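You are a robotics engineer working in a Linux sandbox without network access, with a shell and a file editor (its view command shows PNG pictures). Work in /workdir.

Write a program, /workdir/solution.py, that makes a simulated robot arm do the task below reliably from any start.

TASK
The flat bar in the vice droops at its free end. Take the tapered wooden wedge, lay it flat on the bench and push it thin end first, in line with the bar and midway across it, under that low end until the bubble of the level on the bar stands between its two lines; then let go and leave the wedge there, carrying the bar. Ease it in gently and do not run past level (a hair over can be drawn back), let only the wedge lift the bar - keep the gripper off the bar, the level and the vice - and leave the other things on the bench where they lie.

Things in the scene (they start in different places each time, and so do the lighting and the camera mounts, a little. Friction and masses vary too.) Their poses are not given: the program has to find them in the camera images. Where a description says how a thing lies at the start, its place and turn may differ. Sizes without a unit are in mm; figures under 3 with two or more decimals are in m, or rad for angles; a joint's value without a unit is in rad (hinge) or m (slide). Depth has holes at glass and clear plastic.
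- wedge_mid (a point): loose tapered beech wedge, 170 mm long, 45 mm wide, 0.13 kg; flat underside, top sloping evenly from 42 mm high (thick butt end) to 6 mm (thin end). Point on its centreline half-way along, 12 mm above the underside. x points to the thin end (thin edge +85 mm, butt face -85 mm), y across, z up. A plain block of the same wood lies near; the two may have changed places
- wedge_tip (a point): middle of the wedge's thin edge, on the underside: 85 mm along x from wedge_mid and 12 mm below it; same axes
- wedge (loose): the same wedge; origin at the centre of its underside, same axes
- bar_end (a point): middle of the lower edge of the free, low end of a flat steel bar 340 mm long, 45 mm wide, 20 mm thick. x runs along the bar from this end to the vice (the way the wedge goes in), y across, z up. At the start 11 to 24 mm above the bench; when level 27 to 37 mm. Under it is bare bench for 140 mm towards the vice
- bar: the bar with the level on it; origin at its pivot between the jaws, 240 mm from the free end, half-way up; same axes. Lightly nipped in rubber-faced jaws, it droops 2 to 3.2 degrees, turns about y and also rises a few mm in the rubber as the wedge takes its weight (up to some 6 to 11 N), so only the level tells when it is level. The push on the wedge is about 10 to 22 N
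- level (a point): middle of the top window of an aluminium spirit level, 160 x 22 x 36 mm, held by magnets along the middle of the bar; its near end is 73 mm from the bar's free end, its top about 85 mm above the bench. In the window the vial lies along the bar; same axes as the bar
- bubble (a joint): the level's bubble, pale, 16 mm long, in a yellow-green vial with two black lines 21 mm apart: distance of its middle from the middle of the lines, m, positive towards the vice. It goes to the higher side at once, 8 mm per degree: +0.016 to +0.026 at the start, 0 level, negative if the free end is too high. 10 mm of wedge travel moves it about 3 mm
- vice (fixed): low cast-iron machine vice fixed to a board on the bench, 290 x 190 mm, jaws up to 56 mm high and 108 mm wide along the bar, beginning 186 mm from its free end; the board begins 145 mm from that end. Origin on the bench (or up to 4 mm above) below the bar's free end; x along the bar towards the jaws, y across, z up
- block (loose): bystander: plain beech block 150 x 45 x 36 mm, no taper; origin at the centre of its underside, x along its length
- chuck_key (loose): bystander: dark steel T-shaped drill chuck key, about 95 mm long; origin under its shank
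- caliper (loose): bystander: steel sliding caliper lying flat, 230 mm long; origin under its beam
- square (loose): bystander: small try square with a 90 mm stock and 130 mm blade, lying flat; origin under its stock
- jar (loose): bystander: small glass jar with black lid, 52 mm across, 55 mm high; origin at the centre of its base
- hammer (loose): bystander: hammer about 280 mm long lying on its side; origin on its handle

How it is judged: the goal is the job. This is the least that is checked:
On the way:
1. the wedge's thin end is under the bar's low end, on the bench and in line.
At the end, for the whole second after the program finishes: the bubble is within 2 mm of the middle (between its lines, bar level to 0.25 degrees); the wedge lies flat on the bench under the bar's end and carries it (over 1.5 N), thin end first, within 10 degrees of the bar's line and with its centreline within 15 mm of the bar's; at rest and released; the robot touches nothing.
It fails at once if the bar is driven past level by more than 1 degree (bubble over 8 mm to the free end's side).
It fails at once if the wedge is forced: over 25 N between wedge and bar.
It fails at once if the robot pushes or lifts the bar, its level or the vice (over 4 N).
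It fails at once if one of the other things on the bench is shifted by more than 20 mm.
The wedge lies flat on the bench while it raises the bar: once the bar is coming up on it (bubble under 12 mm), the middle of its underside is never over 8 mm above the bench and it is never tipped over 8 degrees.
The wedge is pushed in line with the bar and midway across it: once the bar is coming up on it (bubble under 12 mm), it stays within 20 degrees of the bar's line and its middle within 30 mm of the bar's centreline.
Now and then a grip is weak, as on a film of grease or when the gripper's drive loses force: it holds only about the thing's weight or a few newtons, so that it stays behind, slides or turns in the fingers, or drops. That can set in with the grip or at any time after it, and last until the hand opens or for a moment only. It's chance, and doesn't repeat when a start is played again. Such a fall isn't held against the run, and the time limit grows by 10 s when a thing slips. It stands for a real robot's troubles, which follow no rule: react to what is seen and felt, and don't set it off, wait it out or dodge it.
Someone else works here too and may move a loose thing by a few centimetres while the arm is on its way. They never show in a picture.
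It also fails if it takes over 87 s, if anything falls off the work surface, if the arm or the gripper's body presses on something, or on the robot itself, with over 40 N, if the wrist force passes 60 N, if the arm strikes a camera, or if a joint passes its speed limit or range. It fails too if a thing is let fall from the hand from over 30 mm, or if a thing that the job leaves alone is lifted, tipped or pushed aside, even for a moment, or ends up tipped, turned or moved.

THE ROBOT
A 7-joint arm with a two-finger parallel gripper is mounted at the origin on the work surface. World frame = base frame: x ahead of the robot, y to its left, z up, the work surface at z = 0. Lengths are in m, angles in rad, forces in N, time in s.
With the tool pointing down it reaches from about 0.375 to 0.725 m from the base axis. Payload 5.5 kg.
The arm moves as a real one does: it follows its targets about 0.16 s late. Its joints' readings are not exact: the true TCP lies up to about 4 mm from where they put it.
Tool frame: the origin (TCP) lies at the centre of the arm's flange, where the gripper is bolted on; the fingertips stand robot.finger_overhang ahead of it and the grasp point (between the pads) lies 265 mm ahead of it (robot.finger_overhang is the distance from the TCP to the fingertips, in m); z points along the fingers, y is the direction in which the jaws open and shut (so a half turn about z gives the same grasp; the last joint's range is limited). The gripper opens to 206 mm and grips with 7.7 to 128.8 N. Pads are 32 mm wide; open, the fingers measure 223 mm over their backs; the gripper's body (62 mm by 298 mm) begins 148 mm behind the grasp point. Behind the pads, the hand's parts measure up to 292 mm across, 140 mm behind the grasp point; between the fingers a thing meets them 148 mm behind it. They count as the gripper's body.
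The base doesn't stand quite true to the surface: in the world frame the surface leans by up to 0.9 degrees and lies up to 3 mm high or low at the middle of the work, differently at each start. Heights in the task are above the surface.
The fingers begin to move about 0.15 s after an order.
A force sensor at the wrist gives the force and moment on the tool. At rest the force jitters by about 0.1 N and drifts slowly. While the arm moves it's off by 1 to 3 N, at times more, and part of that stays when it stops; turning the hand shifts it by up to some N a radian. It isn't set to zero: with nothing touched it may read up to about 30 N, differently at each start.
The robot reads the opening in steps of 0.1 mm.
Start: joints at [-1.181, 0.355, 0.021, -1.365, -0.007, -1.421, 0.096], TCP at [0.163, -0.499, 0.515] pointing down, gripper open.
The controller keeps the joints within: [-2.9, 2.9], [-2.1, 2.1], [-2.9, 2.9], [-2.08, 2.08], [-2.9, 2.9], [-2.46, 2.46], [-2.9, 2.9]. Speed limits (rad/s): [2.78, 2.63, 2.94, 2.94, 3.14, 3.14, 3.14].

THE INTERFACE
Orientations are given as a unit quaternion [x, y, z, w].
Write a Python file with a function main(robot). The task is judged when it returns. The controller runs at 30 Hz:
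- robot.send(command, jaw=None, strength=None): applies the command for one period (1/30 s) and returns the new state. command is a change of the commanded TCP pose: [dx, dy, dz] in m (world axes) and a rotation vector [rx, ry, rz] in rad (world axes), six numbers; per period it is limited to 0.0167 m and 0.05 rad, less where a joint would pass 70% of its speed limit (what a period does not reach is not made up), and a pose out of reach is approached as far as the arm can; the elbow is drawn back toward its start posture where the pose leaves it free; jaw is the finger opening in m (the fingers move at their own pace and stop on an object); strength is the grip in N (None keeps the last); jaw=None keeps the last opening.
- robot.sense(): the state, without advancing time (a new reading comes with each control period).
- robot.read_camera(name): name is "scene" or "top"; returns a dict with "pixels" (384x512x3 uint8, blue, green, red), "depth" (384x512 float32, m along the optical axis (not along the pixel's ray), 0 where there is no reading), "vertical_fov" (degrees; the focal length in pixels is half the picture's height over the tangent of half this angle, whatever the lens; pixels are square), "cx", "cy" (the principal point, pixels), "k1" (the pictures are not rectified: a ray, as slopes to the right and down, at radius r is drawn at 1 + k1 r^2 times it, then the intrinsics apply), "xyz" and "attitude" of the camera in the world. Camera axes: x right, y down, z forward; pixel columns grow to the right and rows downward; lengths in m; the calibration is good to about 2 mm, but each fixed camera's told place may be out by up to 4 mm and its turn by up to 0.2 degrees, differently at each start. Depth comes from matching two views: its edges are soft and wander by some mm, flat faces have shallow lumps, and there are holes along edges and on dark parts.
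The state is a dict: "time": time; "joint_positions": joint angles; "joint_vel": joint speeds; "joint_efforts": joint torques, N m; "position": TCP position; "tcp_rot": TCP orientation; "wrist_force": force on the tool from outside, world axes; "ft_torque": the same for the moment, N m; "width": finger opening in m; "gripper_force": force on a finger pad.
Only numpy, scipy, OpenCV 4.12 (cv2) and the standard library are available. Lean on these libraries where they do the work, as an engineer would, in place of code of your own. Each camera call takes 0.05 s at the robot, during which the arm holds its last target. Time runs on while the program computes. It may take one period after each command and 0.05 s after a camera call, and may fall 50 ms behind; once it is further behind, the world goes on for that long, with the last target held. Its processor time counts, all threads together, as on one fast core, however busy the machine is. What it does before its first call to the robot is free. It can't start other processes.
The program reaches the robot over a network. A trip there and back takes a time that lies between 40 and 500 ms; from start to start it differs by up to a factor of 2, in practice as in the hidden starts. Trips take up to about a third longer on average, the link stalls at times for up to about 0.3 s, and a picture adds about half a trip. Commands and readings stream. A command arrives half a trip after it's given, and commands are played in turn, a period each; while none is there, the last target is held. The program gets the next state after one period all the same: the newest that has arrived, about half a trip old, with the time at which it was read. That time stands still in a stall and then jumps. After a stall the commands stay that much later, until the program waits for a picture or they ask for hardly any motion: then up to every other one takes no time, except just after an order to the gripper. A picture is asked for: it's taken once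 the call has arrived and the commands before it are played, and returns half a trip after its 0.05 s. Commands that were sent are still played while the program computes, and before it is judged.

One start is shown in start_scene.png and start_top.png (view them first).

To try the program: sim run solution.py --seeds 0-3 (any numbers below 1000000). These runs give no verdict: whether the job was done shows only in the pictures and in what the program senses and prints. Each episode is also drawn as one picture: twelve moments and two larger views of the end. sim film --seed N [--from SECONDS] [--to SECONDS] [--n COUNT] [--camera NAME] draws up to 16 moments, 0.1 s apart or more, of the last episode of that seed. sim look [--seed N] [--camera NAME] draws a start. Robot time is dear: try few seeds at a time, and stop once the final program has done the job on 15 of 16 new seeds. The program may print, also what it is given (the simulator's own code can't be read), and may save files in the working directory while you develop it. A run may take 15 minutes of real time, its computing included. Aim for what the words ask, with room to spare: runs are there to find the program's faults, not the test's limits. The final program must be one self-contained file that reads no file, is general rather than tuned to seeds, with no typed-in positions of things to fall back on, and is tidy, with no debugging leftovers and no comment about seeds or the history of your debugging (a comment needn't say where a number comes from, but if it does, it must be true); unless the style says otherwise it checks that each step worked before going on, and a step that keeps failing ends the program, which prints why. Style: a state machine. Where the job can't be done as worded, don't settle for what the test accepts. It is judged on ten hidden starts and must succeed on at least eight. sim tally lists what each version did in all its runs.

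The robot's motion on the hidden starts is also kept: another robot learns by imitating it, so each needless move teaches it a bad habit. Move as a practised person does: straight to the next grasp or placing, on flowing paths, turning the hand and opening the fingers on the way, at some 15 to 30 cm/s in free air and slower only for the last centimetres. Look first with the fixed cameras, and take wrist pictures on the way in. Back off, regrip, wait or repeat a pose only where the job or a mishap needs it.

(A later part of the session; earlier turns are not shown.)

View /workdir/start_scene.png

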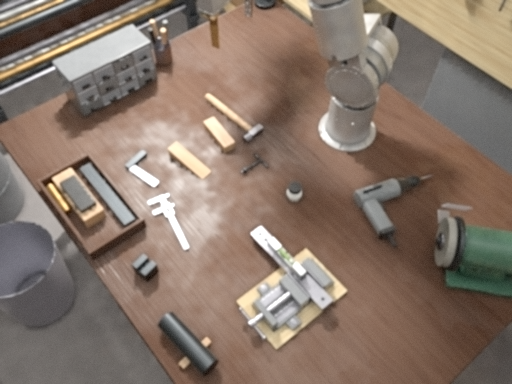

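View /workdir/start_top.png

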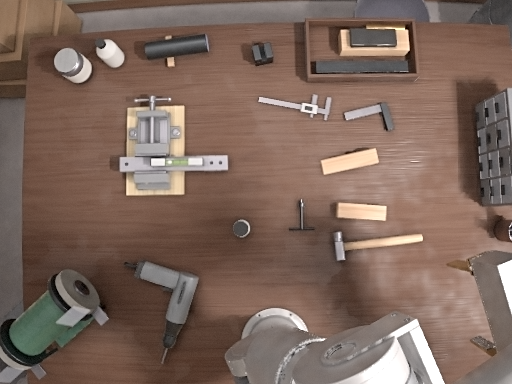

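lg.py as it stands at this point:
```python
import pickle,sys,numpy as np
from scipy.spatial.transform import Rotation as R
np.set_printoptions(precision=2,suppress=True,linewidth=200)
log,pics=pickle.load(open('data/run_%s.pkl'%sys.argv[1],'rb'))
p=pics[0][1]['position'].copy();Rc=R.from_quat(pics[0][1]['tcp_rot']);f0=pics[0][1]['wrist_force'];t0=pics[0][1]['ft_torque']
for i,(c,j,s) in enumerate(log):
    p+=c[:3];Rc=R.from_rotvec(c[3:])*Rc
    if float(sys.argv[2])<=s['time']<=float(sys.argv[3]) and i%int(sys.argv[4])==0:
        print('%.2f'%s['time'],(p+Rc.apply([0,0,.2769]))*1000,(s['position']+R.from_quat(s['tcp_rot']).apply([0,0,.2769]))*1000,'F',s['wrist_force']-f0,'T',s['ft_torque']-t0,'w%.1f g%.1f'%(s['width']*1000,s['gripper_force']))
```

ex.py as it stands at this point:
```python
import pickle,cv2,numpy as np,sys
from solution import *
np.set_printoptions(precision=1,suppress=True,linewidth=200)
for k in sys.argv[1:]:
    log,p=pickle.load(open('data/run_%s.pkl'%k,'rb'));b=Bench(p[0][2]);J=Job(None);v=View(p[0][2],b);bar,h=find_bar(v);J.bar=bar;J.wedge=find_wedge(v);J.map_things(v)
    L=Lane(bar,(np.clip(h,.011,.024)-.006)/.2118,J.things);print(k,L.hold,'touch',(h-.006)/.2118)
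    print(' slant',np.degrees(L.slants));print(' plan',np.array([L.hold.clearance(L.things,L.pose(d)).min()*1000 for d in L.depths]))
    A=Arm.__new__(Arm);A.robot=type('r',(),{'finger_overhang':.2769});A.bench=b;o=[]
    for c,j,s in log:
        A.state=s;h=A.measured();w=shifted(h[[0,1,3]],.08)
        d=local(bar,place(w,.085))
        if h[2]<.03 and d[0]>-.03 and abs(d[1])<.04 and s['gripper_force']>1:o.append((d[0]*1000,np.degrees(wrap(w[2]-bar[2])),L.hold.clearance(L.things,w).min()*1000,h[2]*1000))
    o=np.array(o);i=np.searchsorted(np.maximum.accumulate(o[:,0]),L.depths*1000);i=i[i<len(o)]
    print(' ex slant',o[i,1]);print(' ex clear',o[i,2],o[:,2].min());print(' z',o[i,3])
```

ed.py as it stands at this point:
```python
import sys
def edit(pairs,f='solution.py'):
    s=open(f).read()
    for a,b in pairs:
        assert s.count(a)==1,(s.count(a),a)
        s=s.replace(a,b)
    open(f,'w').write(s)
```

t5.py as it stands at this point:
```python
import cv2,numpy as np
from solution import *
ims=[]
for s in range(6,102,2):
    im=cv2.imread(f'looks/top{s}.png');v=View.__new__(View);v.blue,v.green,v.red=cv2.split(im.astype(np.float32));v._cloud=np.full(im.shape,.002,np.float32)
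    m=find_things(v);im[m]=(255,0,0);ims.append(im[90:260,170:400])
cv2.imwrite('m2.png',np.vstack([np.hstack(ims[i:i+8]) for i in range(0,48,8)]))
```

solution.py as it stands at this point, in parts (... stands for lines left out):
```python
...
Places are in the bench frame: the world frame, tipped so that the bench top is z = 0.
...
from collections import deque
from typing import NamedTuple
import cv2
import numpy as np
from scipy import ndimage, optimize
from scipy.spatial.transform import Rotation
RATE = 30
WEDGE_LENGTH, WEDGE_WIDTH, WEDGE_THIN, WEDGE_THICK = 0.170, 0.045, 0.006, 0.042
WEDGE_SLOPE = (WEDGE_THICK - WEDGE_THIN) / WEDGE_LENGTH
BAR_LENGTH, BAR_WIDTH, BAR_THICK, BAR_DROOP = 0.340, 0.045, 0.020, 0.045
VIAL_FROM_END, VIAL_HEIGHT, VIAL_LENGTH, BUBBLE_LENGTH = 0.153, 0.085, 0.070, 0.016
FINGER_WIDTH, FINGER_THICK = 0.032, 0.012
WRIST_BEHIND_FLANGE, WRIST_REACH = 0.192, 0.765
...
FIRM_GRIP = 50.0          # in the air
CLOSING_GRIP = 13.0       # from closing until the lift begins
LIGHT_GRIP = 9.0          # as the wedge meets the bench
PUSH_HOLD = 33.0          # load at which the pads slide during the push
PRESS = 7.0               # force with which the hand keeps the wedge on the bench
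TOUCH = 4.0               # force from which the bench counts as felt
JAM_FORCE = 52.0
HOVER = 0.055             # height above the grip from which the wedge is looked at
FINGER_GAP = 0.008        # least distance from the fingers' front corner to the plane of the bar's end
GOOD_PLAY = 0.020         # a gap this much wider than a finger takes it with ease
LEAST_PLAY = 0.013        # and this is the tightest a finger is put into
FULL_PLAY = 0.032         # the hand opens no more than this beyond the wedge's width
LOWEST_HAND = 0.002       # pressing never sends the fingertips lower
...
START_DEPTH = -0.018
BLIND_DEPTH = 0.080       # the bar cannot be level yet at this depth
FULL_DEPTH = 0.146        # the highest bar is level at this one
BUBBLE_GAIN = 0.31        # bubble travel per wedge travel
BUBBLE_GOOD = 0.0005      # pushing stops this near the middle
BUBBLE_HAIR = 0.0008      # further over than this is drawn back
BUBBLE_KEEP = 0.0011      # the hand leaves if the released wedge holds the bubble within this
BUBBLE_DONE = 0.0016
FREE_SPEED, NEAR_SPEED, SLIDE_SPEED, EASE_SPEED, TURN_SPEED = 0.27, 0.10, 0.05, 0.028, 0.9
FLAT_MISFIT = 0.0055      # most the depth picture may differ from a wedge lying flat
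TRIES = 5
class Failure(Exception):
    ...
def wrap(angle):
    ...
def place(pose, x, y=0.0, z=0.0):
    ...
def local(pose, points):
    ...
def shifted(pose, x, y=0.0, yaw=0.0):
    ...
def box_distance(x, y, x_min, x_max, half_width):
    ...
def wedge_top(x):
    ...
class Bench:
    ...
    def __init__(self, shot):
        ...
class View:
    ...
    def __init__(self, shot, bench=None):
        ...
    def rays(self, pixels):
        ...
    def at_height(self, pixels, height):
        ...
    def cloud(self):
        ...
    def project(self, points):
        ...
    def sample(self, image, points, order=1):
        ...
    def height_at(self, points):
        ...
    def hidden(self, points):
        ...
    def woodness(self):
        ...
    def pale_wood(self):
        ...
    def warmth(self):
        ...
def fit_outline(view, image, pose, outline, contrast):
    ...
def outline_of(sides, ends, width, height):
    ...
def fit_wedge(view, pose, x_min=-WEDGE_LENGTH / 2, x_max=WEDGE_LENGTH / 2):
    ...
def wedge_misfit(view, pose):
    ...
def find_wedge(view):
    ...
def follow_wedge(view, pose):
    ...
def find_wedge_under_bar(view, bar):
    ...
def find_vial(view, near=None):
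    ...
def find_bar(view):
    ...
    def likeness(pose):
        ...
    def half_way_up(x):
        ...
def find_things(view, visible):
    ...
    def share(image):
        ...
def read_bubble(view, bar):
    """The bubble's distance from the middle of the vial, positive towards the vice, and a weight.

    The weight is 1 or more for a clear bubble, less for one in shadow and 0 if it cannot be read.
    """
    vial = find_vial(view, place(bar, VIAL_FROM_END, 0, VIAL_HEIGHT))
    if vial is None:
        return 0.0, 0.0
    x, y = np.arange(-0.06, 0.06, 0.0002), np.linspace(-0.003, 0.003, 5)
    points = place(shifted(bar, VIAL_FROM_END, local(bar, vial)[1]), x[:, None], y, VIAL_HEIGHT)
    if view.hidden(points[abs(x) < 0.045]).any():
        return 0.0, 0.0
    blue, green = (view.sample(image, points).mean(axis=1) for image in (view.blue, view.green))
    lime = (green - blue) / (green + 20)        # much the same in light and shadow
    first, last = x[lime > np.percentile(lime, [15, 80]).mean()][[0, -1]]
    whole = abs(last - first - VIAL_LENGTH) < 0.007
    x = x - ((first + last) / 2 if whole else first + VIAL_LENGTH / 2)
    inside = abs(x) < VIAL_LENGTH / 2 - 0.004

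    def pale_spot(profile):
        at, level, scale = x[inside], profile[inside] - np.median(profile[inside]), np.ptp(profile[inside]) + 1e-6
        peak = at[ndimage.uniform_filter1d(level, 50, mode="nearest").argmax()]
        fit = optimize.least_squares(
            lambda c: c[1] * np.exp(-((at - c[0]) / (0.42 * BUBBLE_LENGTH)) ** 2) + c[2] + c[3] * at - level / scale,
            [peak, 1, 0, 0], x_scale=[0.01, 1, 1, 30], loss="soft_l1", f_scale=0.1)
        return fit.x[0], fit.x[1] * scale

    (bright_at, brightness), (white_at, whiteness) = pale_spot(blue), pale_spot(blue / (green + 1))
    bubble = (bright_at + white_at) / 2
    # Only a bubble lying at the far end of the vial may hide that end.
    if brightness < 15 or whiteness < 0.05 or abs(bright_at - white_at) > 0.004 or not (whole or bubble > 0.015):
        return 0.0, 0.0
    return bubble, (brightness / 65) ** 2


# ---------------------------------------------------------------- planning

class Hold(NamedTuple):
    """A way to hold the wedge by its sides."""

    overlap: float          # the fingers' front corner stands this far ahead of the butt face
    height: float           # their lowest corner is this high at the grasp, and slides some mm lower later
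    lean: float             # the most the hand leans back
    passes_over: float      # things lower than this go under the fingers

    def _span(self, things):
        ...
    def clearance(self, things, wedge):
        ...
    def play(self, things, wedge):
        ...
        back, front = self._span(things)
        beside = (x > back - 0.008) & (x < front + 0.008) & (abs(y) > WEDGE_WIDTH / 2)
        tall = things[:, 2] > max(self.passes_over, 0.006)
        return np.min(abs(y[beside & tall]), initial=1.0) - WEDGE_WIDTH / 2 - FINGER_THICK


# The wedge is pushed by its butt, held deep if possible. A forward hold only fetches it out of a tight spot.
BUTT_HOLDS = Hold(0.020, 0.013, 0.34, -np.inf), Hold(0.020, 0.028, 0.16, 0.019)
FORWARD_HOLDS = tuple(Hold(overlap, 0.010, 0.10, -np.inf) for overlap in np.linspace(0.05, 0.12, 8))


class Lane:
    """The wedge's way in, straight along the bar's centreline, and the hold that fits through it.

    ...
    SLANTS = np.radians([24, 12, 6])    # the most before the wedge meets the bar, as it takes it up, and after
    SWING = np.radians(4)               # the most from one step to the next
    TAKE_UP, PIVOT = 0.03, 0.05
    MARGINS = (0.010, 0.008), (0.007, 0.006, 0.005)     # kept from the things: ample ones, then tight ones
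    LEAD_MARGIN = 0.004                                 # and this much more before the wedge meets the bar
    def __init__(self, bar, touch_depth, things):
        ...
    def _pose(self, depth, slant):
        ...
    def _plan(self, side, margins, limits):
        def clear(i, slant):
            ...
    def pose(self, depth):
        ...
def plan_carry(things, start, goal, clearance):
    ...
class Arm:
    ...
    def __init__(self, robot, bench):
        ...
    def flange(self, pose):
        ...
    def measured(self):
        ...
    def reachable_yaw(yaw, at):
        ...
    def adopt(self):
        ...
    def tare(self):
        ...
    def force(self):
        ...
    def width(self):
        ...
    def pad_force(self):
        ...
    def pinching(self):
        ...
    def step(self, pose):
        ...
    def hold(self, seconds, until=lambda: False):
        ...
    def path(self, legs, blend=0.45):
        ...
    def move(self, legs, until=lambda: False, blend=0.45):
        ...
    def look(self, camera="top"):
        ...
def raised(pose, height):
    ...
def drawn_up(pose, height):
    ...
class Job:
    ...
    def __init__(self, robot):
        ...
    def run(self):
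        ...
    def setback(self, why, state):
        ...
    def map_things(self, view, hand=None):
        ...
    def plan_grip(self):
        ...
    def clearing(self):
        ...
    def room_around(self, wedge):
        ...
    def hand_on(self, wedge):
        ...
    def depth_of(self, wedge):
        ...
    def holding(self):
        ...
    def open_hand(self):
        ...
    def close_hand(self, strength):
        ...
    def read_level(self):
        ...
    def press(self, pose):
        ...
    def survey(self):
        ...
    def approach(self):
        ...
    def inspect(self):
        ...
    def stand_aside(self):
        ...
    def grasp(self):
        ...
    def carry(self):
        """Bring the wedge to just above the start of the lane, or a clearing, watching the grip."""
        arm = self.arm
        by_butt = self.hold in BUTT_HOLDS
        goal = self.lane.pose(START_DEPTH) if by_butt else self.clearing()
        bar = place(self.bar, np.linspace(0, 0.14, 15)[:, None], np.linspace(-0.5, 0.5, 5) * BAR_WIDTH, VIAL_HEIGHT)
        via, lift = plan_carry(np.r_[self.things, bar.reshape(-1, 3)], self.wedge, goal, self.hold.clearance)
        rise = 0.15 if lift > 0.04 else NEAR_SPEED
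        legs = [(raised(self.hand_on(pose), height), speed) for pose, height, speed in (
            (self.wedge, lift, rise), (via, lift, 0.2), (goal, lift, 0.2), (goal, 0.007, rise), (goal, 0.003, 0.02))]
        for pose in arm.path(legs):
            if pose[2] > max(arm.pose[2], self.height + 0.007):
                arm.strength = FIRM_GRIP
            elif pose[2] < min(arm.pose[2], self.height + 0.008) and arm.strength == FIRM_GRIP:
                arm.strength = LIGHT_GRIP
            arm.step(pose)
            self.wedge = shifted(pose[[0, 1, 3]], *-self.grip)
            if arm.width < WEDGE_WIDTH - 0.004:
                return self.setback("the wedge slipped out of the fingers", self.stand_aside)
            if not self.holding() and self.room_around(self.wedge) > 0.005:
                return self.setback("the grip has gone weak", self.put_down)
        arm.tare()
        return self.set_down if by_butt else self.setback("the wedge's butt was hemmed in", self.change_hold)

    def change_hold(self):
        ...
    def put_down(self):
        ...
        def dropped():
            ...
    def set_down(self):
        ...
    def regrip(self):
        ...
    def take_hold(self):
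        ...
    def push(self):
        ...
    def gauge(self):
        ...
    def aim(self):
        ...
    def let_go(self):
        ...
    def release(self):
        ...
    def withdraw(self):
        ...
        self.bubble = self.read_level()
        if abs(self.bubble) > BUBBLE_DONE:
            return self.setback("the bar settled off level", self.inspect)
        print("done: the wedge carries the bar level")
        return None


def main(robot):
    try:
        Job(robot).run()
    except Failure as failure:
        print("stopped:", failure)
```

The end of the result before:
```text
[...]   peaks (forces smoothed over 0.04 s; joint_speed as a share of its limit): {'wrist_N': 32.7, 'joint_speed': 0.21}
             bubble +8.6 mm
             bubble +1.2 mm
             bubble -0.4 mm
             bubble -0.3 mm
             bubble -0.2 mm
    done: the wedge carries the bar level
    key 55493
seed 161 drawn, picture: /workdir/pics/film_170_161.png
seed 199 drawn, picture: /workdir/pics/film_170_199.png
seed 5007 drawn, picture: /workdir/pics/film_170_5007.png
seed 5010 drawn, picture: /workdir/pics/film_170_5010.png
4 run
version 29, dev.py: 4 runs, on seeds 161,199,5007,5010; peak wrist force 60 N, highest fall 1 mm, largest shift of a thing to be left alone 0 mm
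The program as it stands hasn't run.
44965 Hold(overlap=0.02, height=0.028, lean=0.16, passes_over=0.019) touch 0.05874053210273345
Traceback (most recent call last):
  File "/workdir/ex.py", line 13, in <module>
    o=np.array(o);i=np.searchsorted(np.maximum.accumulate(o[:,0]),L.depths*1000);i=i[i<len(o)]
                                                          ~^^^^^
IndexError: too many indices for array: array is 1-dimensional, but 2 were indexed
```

```bash
cd /workdir && python lg.py 44965 4.6 7.7 2; python ex.py 61561 55493 | grep -E 'Hold| z'; sim film --seed 5010 --from 4.8 --to 7.6 --n 12 --camera scene
```

```text
4.62 [ 545.8  -317.27   32.52] [ 547.34 -319.59   47.04] F [ 0.16 -0.73 -0.5 ] T [-0.39 -0.12 -0.02] w77.0 g0.0
4.69 [ 545.8  -317.27   32.52] [ 546.   -318.99   40.96] F [ 0.95 -1.62 -2.6 ] T [-0.41 -0.09 -0.01] w77.0 g0.0
4.78 [ 545.8  -317.27   32.52] [ 545.15 -318.09   35.83] F [ 0.42 -0.59 -1.37] T [-0.38 -0.08 -0.01] w77.0 g0.0
4.83 [ 545.8  -317.27   32.52] [ 545.17 -317.81   34.29] F [-0.17 -0.61 -1.99] T [-0.38 -0.1  -0.01] w77.0 g0.0
4.91 [ 545.8  -317.27   32.52] [ 545.59 -317.72   33.33] F [ 0.05 -0.44 -1.81] T [-0.37 -0.1  -0.01] w77.0 g0.0
4.97 [ 545.8  -317.27   32.52] [ 546.02 -317.8    33.24] F [-0.24 -0.49 -0.69] T [-0.37 -0.11  0.  ] w77.0 g0.0
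5.04 [ 545.8  -317.27   32.52] [ 546.2  -317.82   33.23] F [-0.68 -0.53 -0.97] T [-0.37 -0.08 -0.01] w76.6 g0.0
5.09 [ 545.8  -317.27   32.52] [ 546.25 -317.83   33.23] F [-0.55 -0.47 -0.86] T [-0.37 -0.08 -0.01] w70.0 g0.0
5.18 [ 545.8  -317.27   32.52] [ 546.25 -317.85   33.23] F [-0.42 -0.55 -0.82] T [-0.38 -0.07 -0.01] w49.2 g0.0
5.25 [ 545.8  -317.27   32.54] [ 546.23 -317.85   33.23] F [-0.03 -0.75 -1.39] T [-0.42 -0.17 -0.02] w44.9 g13.0
5.31 [ 545.81 -317.27   32.82] [ 546.19 -317.85   33.24] F [-0.03 -0.49 -1.73] T [-0.42 -0.13 -0.02] w44.9 g13.0
5.38 [ 545.82 -317.26   33.94] [ 546.16 -317.84   33.24] F [-0.15 -0.26 -1.57] T [-0.43 -0.14 -0.04] w44.9 g13.0
5.43 [ 545.85 -317.21   36.44] [ 546.14 -317.84   33.25] F [-0.52 -0.44 -1.74] T [-0.42 -0.14 -0.03] w44.9 g13.0
5.51 [ 546.06 -316.65   40.3 ] [ 546.11 -317.83   33.25] F [-0.15 -0.6  -1.87] T [-0.43 -0.14 -0.03] w44.9 g13.0
5.58 [ 546.76 -314.48   44.71] [ 546.08 -317.81   33.26] F [-0.41 -0.6  -1.79] T [-0.44 -0.14 -0.02] w44.9 g13.0
5.63 [ 548.29 -309.65   48.53] [ 546.06 -317.81   33.26] F [-0.32 -0.43 -2.  ] T [-0.44 -0.14 -0.03] w44.9 g13.0
5.72 [ 550.78 -301.7    50.95] [ 546.05 -317.78   33.26] F [-0.43 -0.53 -1.78] T [-0.45 -0.12 -0.01] w44.9 g13.0
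5.78 [ 554.08 -291.09   51.95] [ 546.08 -317.73   33.26] F [-0.35 -0.12 -1.96] T [-0.41 -0.16 -0.02] w44.6 g50.2
5.85 [ 557.87 -278.89   52.11] [ 545.84 -317.44   33.3 ] F [ 0.1  -1.65 -2.06] T [-0.55 -0.28 -0.04] w44.5 g50.0
5.92 [ 561.81 -266.19   51.99] [ 543.74 -315.83   34.17] F [-0.98 -1.28 -3.1 ] T [-0.6  -0.06  0.02] w44.5 g50.0
5.97 [ 565.76 -253.46   51.86] [ 543.09 -314.13   36.82] F [-2.66 -1.44 -3.96] T [-0.63  0.01  0.03] w44.5 g50.0
6.03 [ 569.71 -240.72   51.72] [ 544.85 -311.85   40.96] F [-2.05 -2.21 -2.99] T [-0.72 -0.03  0.02] w44.5 g50.0
6.11 [ 573.66 -227.99   51.59] [ 550.15 -306.51   47.2 ] F [-0.02 -2.92 -1.38] T [-0.75 -0.16 -0.01] w44.5 g50.0
6.17 [ 577.46 -215.29   51.46] [ 554.48 -298.1    52.01] F [ 1.1  -1.79 -0.83] T [-0.75 -0.25 -0.02] w44.5 g50.0
6.24 [ 580.34 -202.83   51.34] [ 557.31 -286.21   54.16] F [-1.48 -0.32 -0.61] T [-0.59 -0.06  0.01] w44.5 g50.0
6.31 [ 581.09 -190.9    51.25] [ 560.52 -272.8    53.9 ] F [-0.    0.13 -3.4 ] T [-0.57 -0.15 -0.02] w44.5 g50.0
6.38 [ 578.74 -179.76   51.19] [ 563.18 -258.63   52.96] F [-1.13  0.8  -2.89] T [-0.51 -0.09 -0.  ] w44.5 g50.0
6.42 [ 573.18 -169.42   51.17] [ 565.08 -250.     52.53] F [-1.15  1.1  -4.17] T [-0.49 -0.07 -0.  ] w44.5 g50.0
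6.49 [ 565.18 -159.71   51.18] [ 569.39 -235.25   52.2 ] F [-0.94 -0.49 -3.5 ] T [-0.52 -0.12  0.01] w44.5 g50.0
6.57 [ 555.95 -150.3    51.2 ] [ 574.07 -221.04   52.18] F [ 0.76  0.36 -1.53] T [-0.54 -0.15 -0.01] w44.5 g50.0
6.65 [ 546.44 -140.96   51.23] [ 578.59 -205.44   52.13] F [ 0.67 -0.76 -1.62] T [-0.53 -0.19 -0.01] w44.5 g50.0
6.70 [ 536.92 -131.63   51.25] [ 580.39 -196.3    52.  ] F [ 0.76 -1.33 -2.84] T [-0.49 -0.24 -0.03] w44.5 g50.0
6.76 [ 527.39 -122.3    51.28] [ 580.84 -186.19   51.76] F [ 1.92 -0.83 -1.86] T [-0.51 -0.32 -0.05] w44.5 g50.0
6.84 [ 517.87 -112.96   51.31] [ 576.75 -172.62   51.43] F [ 1.71 -0.04 -1.59] T [-0.5  -0.3  -0.03] w44.5 g50.0
6.89 [ 508.46 -103.74   51.25] [ 571.86 -165.     51.29] F [ 1.27  0.5  -2.57] T [-0.51 -0.26 -0.02] w44.5 g50.0
6.98 [499.74 -95.2   50.71] [ 559.65 -151.85   51.24] F [ 0.89  0.33 -1.88] T [-0.54 -0.15 -0.01] w44.5 g50.0
7.02 [492.57 -88.2   49.15] [ 554.67 -147.24   51.28] F [ 0.06 -0.64 -3.03] T [-0.53 -0.11 -0.  ] w44.5 g50.0
7.10 [487.59 -83.37  46.44] [ 542.13 -135.83   51.47] F [-1.08  0.41 -2.63] T [-0.56 -0.07 -0.  ] w44.5 g50.0
7.17 [484.87 -80.76  43.04] [ 531.23 -125.54   51.67] F [-1.81 -1.12 -2.95] T [-0.56 -0.08 -0.  ] w44.5 g50.0
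7.24 [483.84 -79.8   39.72] [ 521.77 -116.33   51.8 ] F [-0.12 -0.69 -3.96] T [-0.55 -0.09 -0.01] w44.5 g50.0
7.30 [483.64 -79.65  37.18] [ 513.56 -108.25   51.83] F [ 0.38 -1.47 -1.25] T [-0.33 -0.07 -0.02] w44.8 g18.0
7.38 [483.62 -79.65  35.68] [502.3  -97.33  51.46] F [-1.03 -0.32 -2.13] T [-0.42 -0.02  0.01] w43.4 g13.8
7.44 [483.61 -79.66  35.25] [495.26 -90.61  50.63] F [-0.98 -0.3  -0.31] T [-0.29  0.02  0.  ] w17.4 g0.0
61561 Hold(overlap=0.02, height=0.028, lean=0.16, passes_over=0.019) touch 0.0384930805928595
 z [28.  26.7 25.9 25.8 25.8 25.8 25.8 25.8 25.8 25.8 25.8 25.8 25.8 25.8 25.8 25.8 25.8 25.8 26.4 28.4 25.5 24.9 24.3 23.7 23.7 23.8 23.8]
55493 Hold(overlap=0.02, height=0.028, lean=0.16, passes_over=0.019) touch 0.03617074969490464
 z [29.4 28.6 27.7 27.5 27.5 27.5 27.5 27.5 27.5 27.6 27.6 27.6 27.6 27.7 27.7 27.7 27.7 27.7 27.7 27.7 30.  30.  29.4 29.  28.5 27.5]
picture: /workdir/pics/part_8_5010.png
```

```bash
cd /workdir && python - <<'E'
from ed import edit
edit([
("Hold(0.020, 0.028, 0.16, 0.019)","Hold(0.020, 0.025, 0.16, 0.019, 0.0031)"),
("    passes_over: float      # things lower than this go under the fingers\n",
 "    passes_over: float      # things lower than this go under the fingers\n    firm_to: float = 0.008  # the grip is eased this far above the bench; a shallow one late, or the wedge swings out\n"),
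("min(arm.pose[2], self.height + 0.008)","min(arm.pose[2], self.height + self.hold.firm_to)"),
])
s=open('solution.py').read()
for a,b in(("    overlap: float          #","    overlap: float              #"),("    height: float           #","    height: float               #"),("    lean: float             #","    lean: float                 #"),("    passes_over: float      #","    passes_over: float          #"),("0.008  # the grip is eased this far above the bench; a shallow one late, or the wedge swings out","0.008      # the grip is eased at this height: late if shallow, or the wedge swings out")):
    assert a in s; s=s.replace(a,b)
open('solution.py','w').write(s)
E
awk 'length>120' solution.py; cat solution.py wrap.txt > dev.py; sim run dev.py --seeds 5010,161,4001,4002 > r.txt;  grep -v -E ' s  (aim|survey|approach|gauge|push|grasp|carry|set_down|inspect|release|withdraw)|printed' r.txt; sim tally | tail -2; python ex.py $(grep '  key' r.txt | awk '{print $2}') | grep -E 'Hold| z'; python lg.py 44965 7.3 8.9 3
```

```text
seed 5010: ran (21.1 s, 0.23 s of it while the program computed)
  peaks (forces smoothed over 0.04 s; joint_speed as a share of its limit): {'wrist_N': 30.86, 'joint_speed': 0.22}; upsets: ['wedge was moved 34 mm at 2.2 s']
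             bubble +11.6 mm
             bubble +1.7 mm
             bubble +0.2 mm
             bubble +0.2 mm
             bubble +1.1 mm
    done: the wedge carries the bar level
    key 44965
seed 161: ran (19.1 s, 0.24 s of it while the program computed)
  peaks (forces smoothed over 0.04 s; joint_speed as a share of its limit): {'wrist_N': 32.61, 'joint_speed': 0.25}; upsets: ['wedge was moved 34 mm at 2.1 s']
             bubble +9.1 mm
             bubble +0.9 mm
             bubble -0.0 mm
             bubble -0.2 mm
             bubble -0.3 mm
    done: the wedge carries the bar level
    key 61561
seed 4001: ran (26.92 s, 0.21 s of it while the program computed)
  peaks (forces smoothed over 0.04 s; joint_speed as a share of its limit): {'wrist_N': 37.54, 'joint_speed': 0.21}
             the grip is too weak to press the wedge down
      9.3 s  regrip
             bubble +10.2 mm
             bubble +2.8 mm
             bubble -2.1 mm
             bubble -0.8 mm
             bubble -0.9 mm
             bubble -0.5 mm
    done: the wedge carries the bar level
    key 14476
seed 4002: ran (27.5 s, 0.28 s of it while the program computed)
  peaks (forces smoothed over 0.04 s; joint_speed as a share of its limit): {'wrist_N': 31.48, 'joint_speed': 0.25}; upsets: ['wedge was moved 17 mm at 2.2 s']
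             the grip has gone weak
      5.5 s  put_down
      6.4 s  let_go
             bubble +7.9 mm
             bubble +0.8 mm
             bubble +0.2 mm
             bubble +0.1 mm
             bubble +0.1 mm
    done: the wedge carries the bar level
    key 25067
seed 161 drawn, picture: /workdir/pics/film_174_161.png
seed 4001 drawn, picture: /workdir/pics/film_174_4001.png
seed 4002 drawn, picture: /workdir/pics/film_174_4002.png
seed 5010 drawn, picture: /workdir/pics/film_174_5010.png
4 run
version 30, dev.py: 4 runs, on seeds 161,4001-4002,5010; peak wrist force 38 N, highest fall 0 mm, largest shift of a thing to be left alone 0 mm
The program as it stands hasn't run.
44965 Hold(overlap=0.02, height=0.025, lean=0.16, passes_over=0.019, firm_to=0.0031) touch 0.05874053210273345
 z [29.8 24.6 23.6 22.9 23.  23.  23.  23.  23.1 23.1 23.1 23.1 23.2 23.2 23.2 23.2 23.2 23.2 23.2 25.3 26.1 24.7 23.6 23.3 23.3 23.3 23.4 23.4]
61561 Hold(overlap=0.02, height=0.025, lean=0.16, passes_over=0.019, firm_to=0.0031) touch 0.0384930805928595
 z [25.3 24.  23.2 23.1 23.1 23.1 23.1 23.1 23.1 23.1 23.1 23.1 23.1 23.1 23.1 23.1 23.1 23.1 23.1 25.7 26.  25.5 24.1 23.2 23.  23.  23.1]
14476 Hold(overlap=0.02, height=0.025, lean=0.16, passes_over=0.019, firm_to=0.0031) touch 0.04665873003053057
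 z [29.9 28.7 27.9 27.7 27.7 27.8 27.8 27.8 27.8 27.8 27.8 27.8 27.9 27.9 27.9 27.9 27.9 27.9 27.9 28.4 27.6 27.4 27.4 27.3 27.4 27.5 28.7 28.7]
25067 Hold(overlap=0.02, height=0.025, lean=0.16, passes_over=0.019, firm_to=0.0031) touch 0.039177893127113034
 z [25.8 25.8 25.8 25.8 25.9 25.9 25.9 25.9 25.9 25.9 25.9 26.  26.  25.8 25.8 25.9 25.9 25.9 26.  27.9 27.4 27.3 27.2 26.4 26. ]
7.30 [483.59 -79.67  33.33] [ 508.97 -103.87   48.72] F [ 0.28 -1.64 -1.81] T [-0.51 -0.07  0.  ] w44.6 g49.9
7.42 [483.58 -79.68  31.92] [494.3  -89.79  47.38] F [-1.61  0.01 -2.82] T [-0.44  0.03  0.02] w44.6 g49.9
7.51 [483.58 -79.68  31.47] [486.36 -82.22  44.44] F [-1.56  0.29 -2.53] T [-0.4   0.1   0.02] w44.6 g49.9
7.62 [483.58 -79.68  31.4 ] [483.54 -78.86  39.99] F [-2.7   0.4  -2.88] T [-0.45  0.08  0.02] w44.6 g49.9
7.71 [483.57 -79.69  31.29] [485.35 -79.54  37.93] F [-0.71 -1.34 -1.92] T [-0.57 -0.06  0.  ] w44.6 g49.9
7.80 [483.57 -79.69  30.6 ] [486.21 -80.36  35.6 ] F [-0.03 -1.08 -2.25] T [-0.54 -0.06 -0.  ] w44.9 g9.0
7.92 [483.56 -79.7   29.8 ] [485.3  -80.83  33.16] F [-0.03 -1.21 -1.97] T [-0.32 -0.16 -0.06] w44.9 g9.0
8.01 [483.55 -79.7   29.  ] [484.32 -80.95  32.28] F [-0.45 -1.4  -1.09] T [-0.34 -0.13 -0.06] w44.9 g9.0
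8.09 [483.54 -79.71  28.2 ] [483.99 -80.82  32.04] F [-0.37 -1.54 -1.  ] T [-0.35 -0.1  -0.04] w44.9 g9.0
8.22 [483.54 -79.71  27.4 ] [484.06 -80.5   31.52] F [-0.78 -1.24 -0.94] T [-0.37 -0.07 -0.01] w44.9 g9.0
8.32 [483.53 -79.72  26.6 ] [483.93 -80.25  30.63] F [-0.48 -0.98 -1.37] T [-0.37 -0.1  -0.02] w44.9 g9.0
8.42 [483.52 -79.73  25.8 ] [483.7  -80.12  29.64] F [-0.41 -0.86 -0.83] T [-0.37 -0.12 -0.02] w44.9 g9.0
```

```bash
cd /workdir && sim run solution.py --seeds 6000-6015 > r6.txt; grep -v -E ' s  (aim|survey|approach|gauge|push|grasp|carry|set_down|inspect|release|withdraw)|drawn|printed' r6.txt | sed 's/peaks (.*limit)://; s/^ *bubble//' | tr '\n' ' ' | sed 's/seed /\nseed /g; s/  */ /g; s/, [0-9.]* s of it while the program computed//g'; echo; sim tally | tail -1; grep drawn r6.txt | head -2
```

```text

seed 6000: ran (22.18 s) {'wrist_N': 33.03, 'joint_speed': 0.17}; upsets: ['wedge was moved 20 mm at 2.1 s'] the grip is too weak to press the wedge down 8.8 s regrip +11.6 mm +1.1 mm -0.1 mm -0.2 mm +0.1 mm done: the wedge carries the bar level 
seed 6001: ran (19.38 s) {'wrist_N': 32.03, 'joint_speed': 0.29} +10.4 mm +1.8 mm +0.1 mm +0.2 mm +0.2 mm done: the wedge carries the bar level 
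seed 6002: ran (24.91 s) {'wrist_N': 35.12, 'joint_speed': 0.23}; upsets: ['wedge was moved 30 mm at 2.7 s'] the grip is too weak to press the wedge down 9.9 s regrip +12.4 mm +2.0 mm -0.3 mm -0.4 mm +0.1 mm done: the wedge carries the bar level 
seed 6003: ran (19.32 s) {'wrist_N': 26.61, 'joint_speed': 0.22} +12.5 mm +2.1 mm +0.6 mm +0.0 mm -0.2 mm +0.1 mm done: the wedge carries the bar level 
seed 6004: ran (20.27 s) {'wrist_N': 31.56, 'joint_speed': 0.2} +9.7 mm +2.0 mm +0.3 mm +0.3 mm +0.5 mm done: the wedge carries the bar level 
seed 6005: ran (18.64 s) {'wrist_N': 29.84, 'joint_speed': 0.22}; upsets: ['wedge was moved 30 mm at 1.8 s'] +13.8 mm +2.7 mm -0.5 mm -0.5 mm -0.5 mm done: the wedge carries the bar level 
seed 6006: ran (21.83 s) {'wrist_N': 33.84, 'joint_speed': 0.29} +12.8 mm +2.1 mm +0.1 mm -0.0 mm +0.6 mm done: the wedge carries the bar level 
seed 6007: ran (24.92 s) {'wrist_N': 35.38, 'joint_speed': 0.26} the grip is too weak to press the wedge down 8.2 s regrip the grip is too weak to press the wedge down 11.7 s regrip +13.0 mm +2.0 mm -0.2 mm -0.1 mm -0.1 mm done: the wedge carries the bar level 
seed 6008: ran (20.23 s) {'wrist_N': 32.25, 'joint_speed': 0.16} +13.1 mm +1.9 mm -0.5 mm -0.5 mm -0.5 mm done: the wedge carries the bar level 
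seed 6009: ran (23.33 s) {'wrist_N': 32.32, 'joint_speed': 0.16} the grip is too weak to press the wedge down 9.6 s regrip +10.3 mm +1.0 mm +0.2 mm +0.3 mm +0.2 mm done: the wedge carries the bar level 
seed 6010: ran (18.47 s) {'wrist_N': 31.09, 'joint_speed': 0.22}; upsets: ['wedge was moved 23 mm at 2.1 s'] +13.7 mm +0.7 mm -0.2 mm +0.0 mm +0.0 mm done: the wedge carries the bar level 
seed 6011: ran (23.0 s) {'wrist_N': 33.34, 'joint_speed': 0.19}; upsets: ['wedge was moved 17 mm at 1.7 s'] the grip is too weak to press the wedge down 8.7 s regrip +11.3 mm +1.2 mm -0.3 mm -0.3 mm -0.2 mm done: the wedge carries the bar level 
seed 6012: ran (20.01 s) {'wrist_N': 33.12, 'joint_speed': 0.27} +10.6 mm +1.6 mm -0.3 mm -0.2 mm -0.3 mm done: the wedge carries the bar level 
seed 6013: ran (28.75 s) {'wrist_N': 31.62, 'joint_speed': 0.16}; upsets: ['wedge was moved 26 mm at 1.6 s'] the grip has gone weak 4.7 s put_down 5.8 s let_go the grip has gone weak 10.8 s put_down 12.4 s let_go +13.8 mm +1.2 mm -0.1 mm -0.1 mm -0.0 mm done: the wedge carries the bar level 
seed 6014: ran (17.99 s) {'wrist_N': 33.43, 'joint_speed': 0.27} +11.4 mm +0.7 mm -0.1 mm +0.1 mm -0.0 mm done: the wedge carries the bar level 
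seed 6015: ran (20.0 s) {'wrist_N': 33.55, 'joint_speed': 0.22} +8.5 mm +0.8 mm +0.8 mm +0.1 mm +0.3 mm +0.0 mm done: the wedge carries the bar level 16 run 
version 31, solution.py as it stands: 16 runs, on seeds 6000-6015; peak wrist force 35 N, highest fall 0 mm, largest shift of a thing to be left alone 1 mm
seed 6000 drawn, picture: /workdir/pics/film_190_6000.png
seed 6001 drawn, picture: /workdir/pics/film_190_6001.png
```

```bash
cd /workdir && for s in $(seq 6000 6015); do cp $(sim look --seed $s --camera top | awk '{print $2}') looks/top$s.png; done
python - <<'E'
import cv2,numpy as np
r=[];q=[]
for s in range(6000,6016):
    d=cv2.resize(cv2.imread(f'looks/top{s}.png')[90:290,150:390],None,fx=2,fy=2,interpolation=cv2.INTER_CUBIC);cv2.putText(d,str(s),(5,20),0,.7,(0,0,255),2);r.append(d)
    d=cv2.resize(cv2.imread(f'pics/film_190_{s}.png')[675:1125,600:1200][150:350,160:400],None,fx=2,fy=2,interpolation=cv2.INTER_CUBIC);cv2.putText(d,str(s),(5,20),0,.7,(0,0,255),2);q.append(d)
for n,a in(('m',r),('m2',q)):cv2.imwrite(n+'.png',np.vstack([np.hstack(a[i:i+4]) for i in range(0,16,4)]))
E
```

View /workdir/m.png

View /workdir/m2.png

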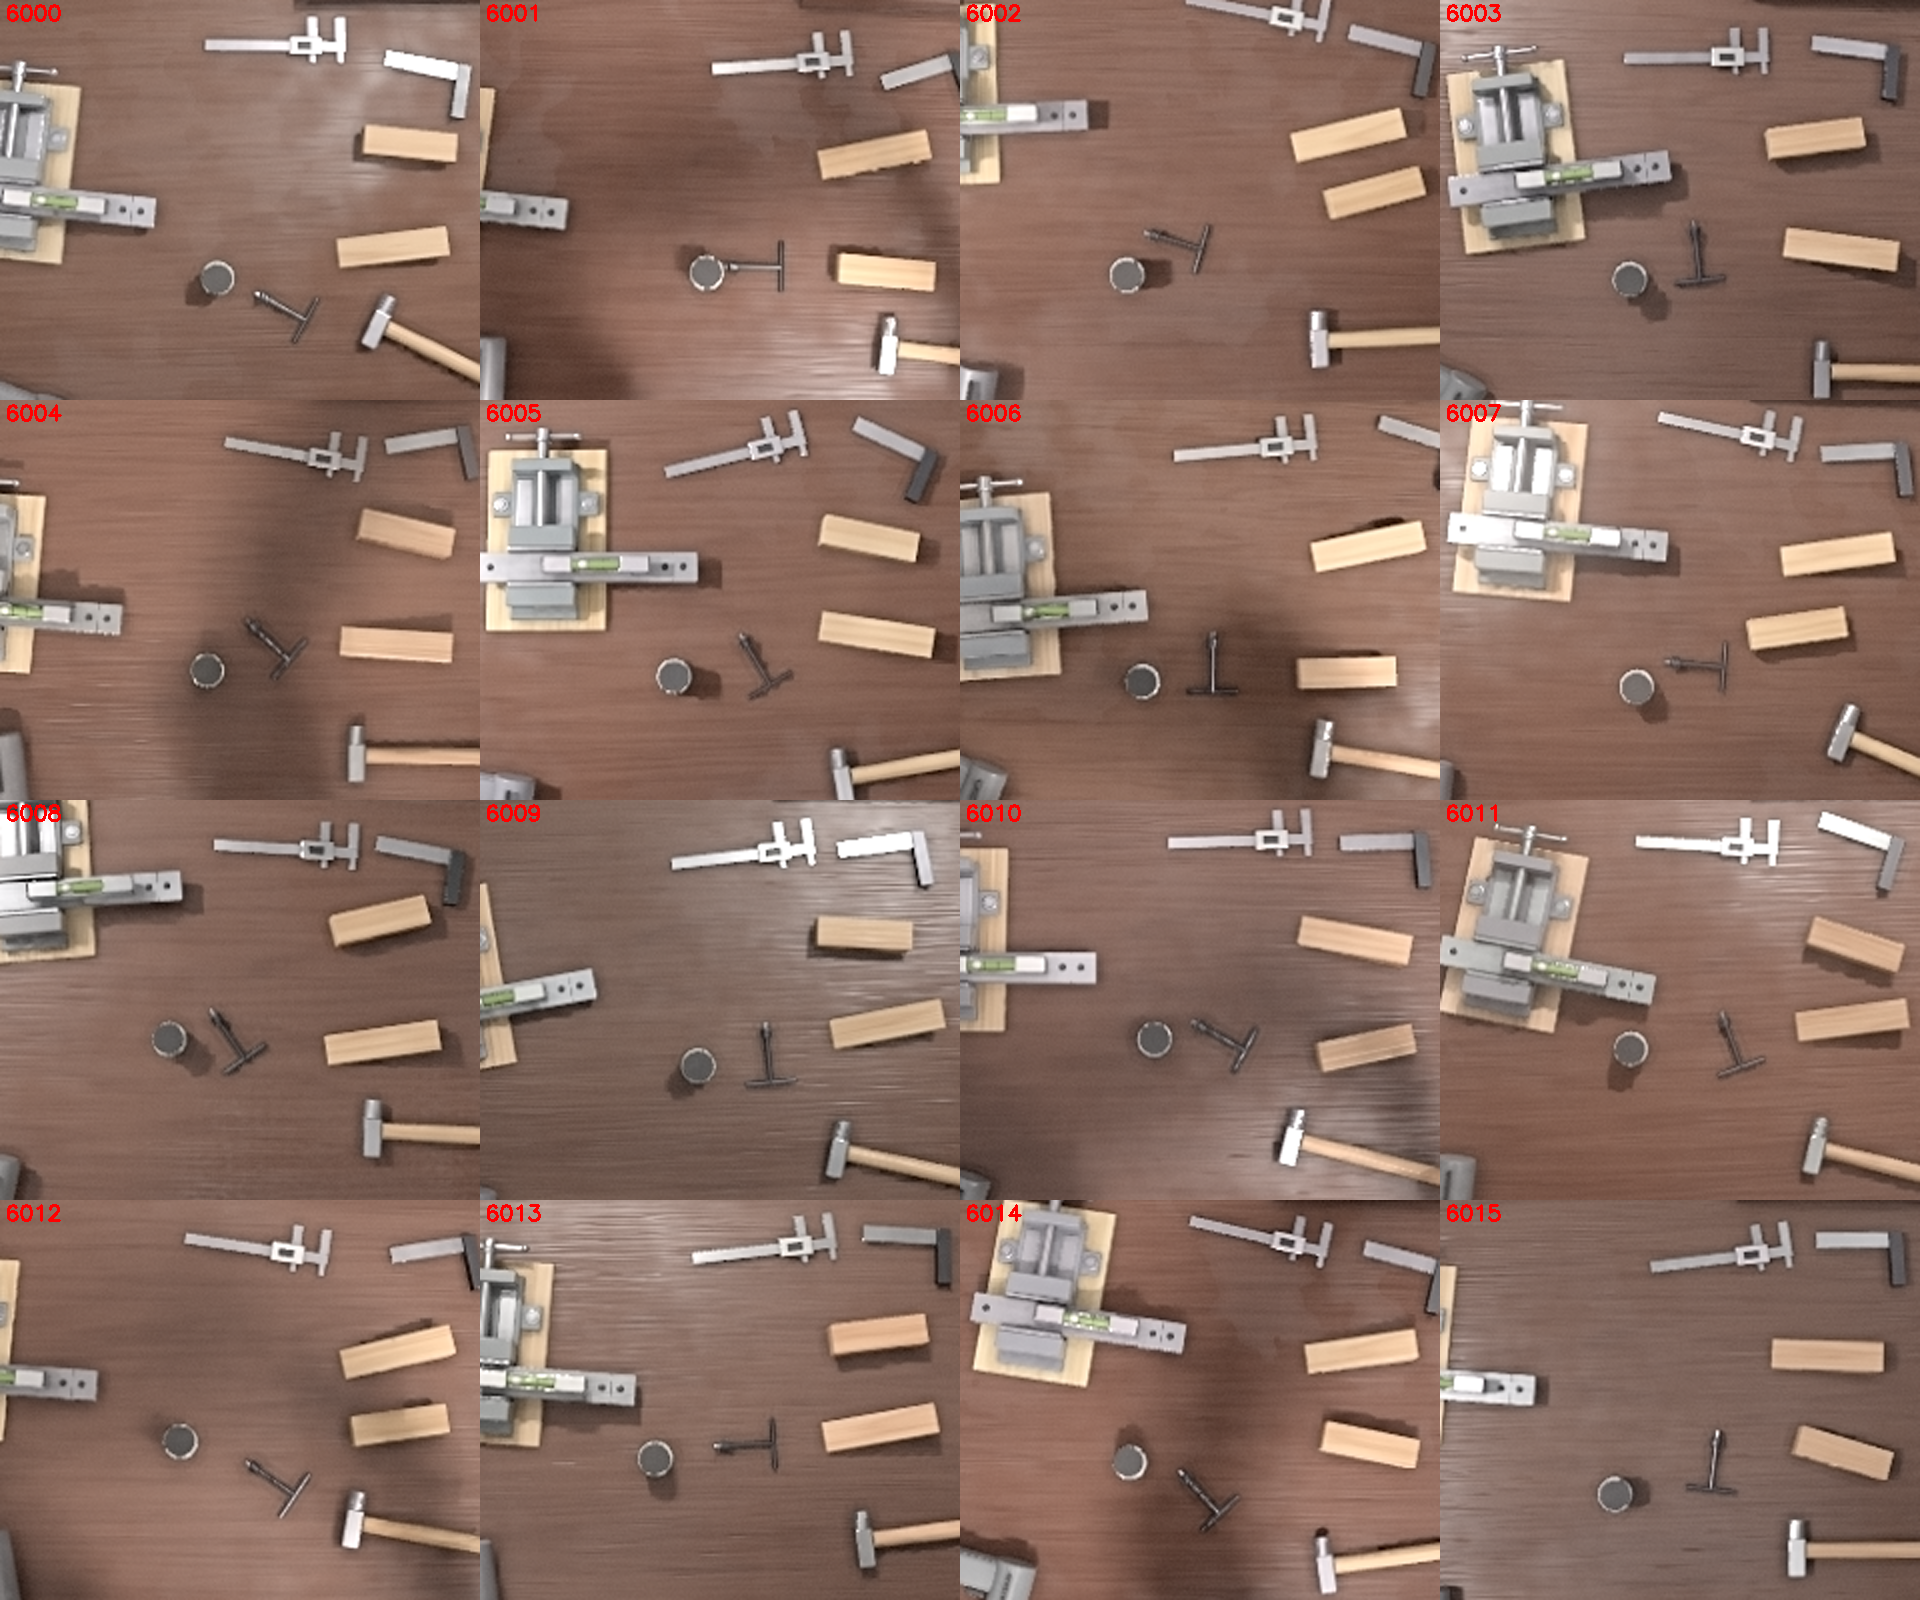

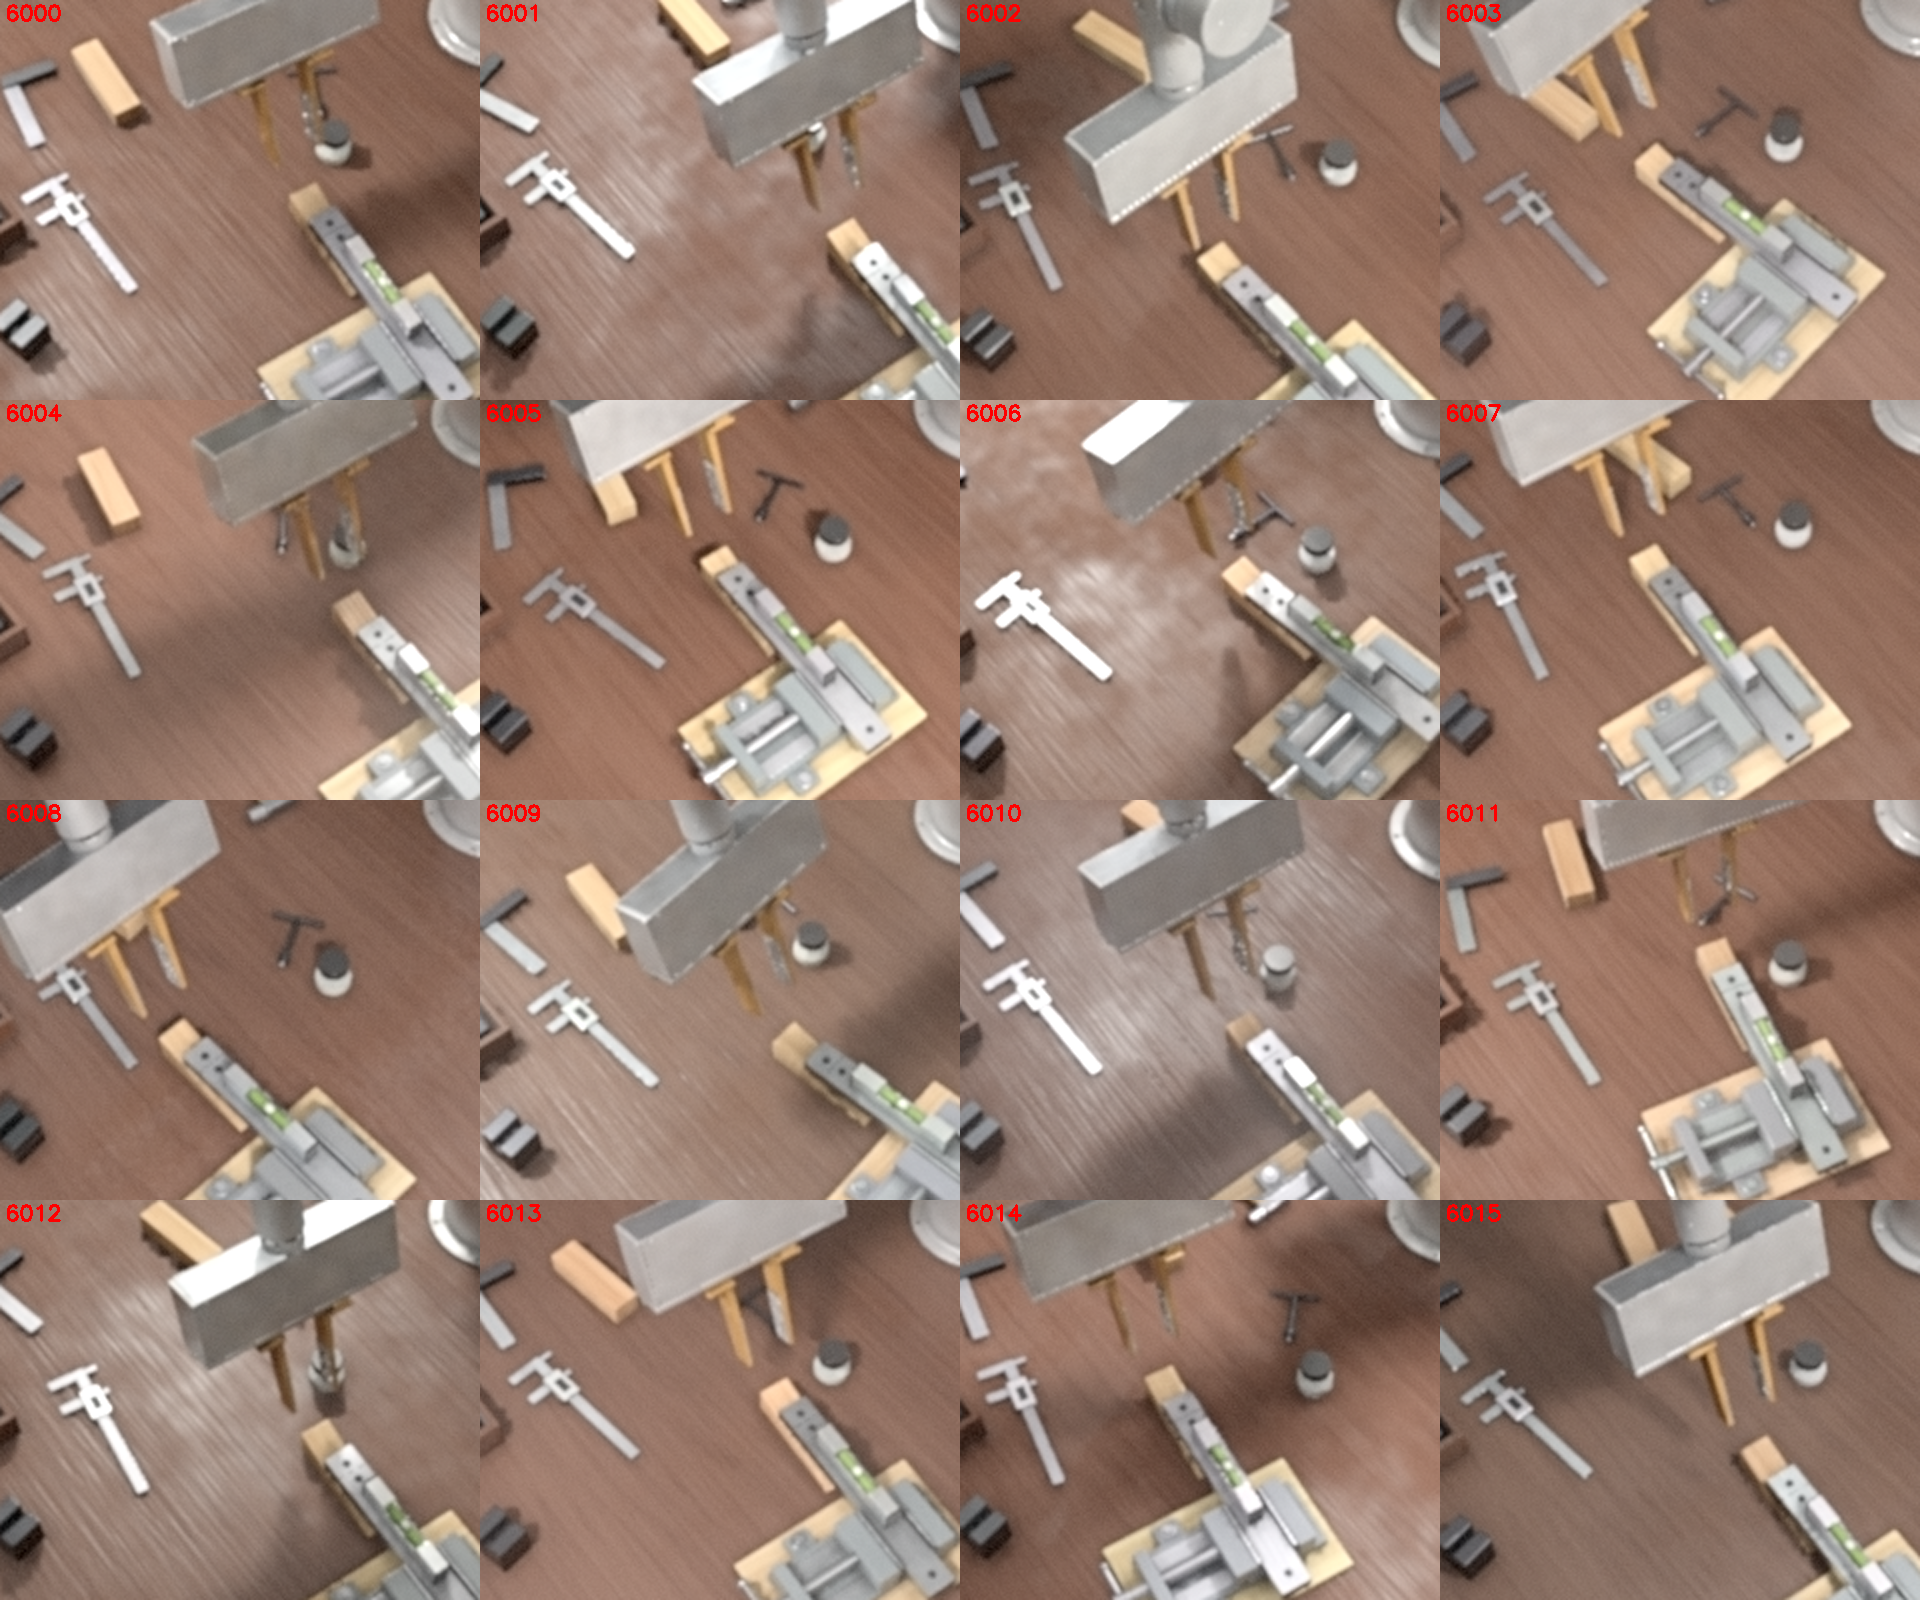

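```bash
cd /workdir && printf 'def main(robot):\n    for _ in range(60): robot.send([0]*6)\n' > still.py; sim run still.py --seeds 6001 | head -1; cat solution.py wrap.txt > dev.py; sim run dev.py --seeds 6011 | grep -E 'seed|done|weak'; sim tally | tail -3; python -c "import ast;ast.parse(open('solution.py').read())"; wc -l solution.py; sed -n 1,20p solution.py
```

```text
seed 6001: ran (3.43 s)
seed 6011: ran (21.2 s, 0.24 s of it while the program computed)
    done: the wedge carries the bar level
seed 6011 drawn, picture: /workdir/pics/film_192_6011.png
version 30, dev.py: 5 runs, on seeds 161,4001-4002,5010,6011; peak wrist force 38 N, highest fall 0 mm, largest shift of a thing to be left alone 0 mm
version 31, solution.py as it stands: 16 runs, on seeds 6000-6015; peak wrist force 35 N, highest fall 0 mm, largest shift of a thing to be left alone 1 mm
version 32, still.py: 1 runs, on seeds 6001; peak wrist force 0 N, highest fall 0 mm, largest shift of a thing to be left alone 0 mm
981 solution.py
"""Level a drooping bar by pushing a wedge under its free end.

The wedge is gripped by the sides of its butt with the hand leaning back, which keeps the
fingers off the bar and the wrist out of the top camera's view of the level. It is set down in
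front of the bar and pushed in by ever shorter strokes, the bubble being read after each.

Places are in the bench frame: the world frame, tipped so that the bench top is z = 0.
A flat pose is (x, y, yaw); a hand pose is (x, y, z, yaw, lean) of the point between the fingertips.
"""
from collections import deque
from typing import NamedTuple

import cv2
import numpy as np
from scipy import ndimage, optimize
from scipy.spatial.transform import Rotation

RATE = 30

WEDGE_LENGTH, WEDGE_WIDTH, WEDGE_THIN, WEDGE_THICK = 0.170, 0.045, 0.006, 0.042
```

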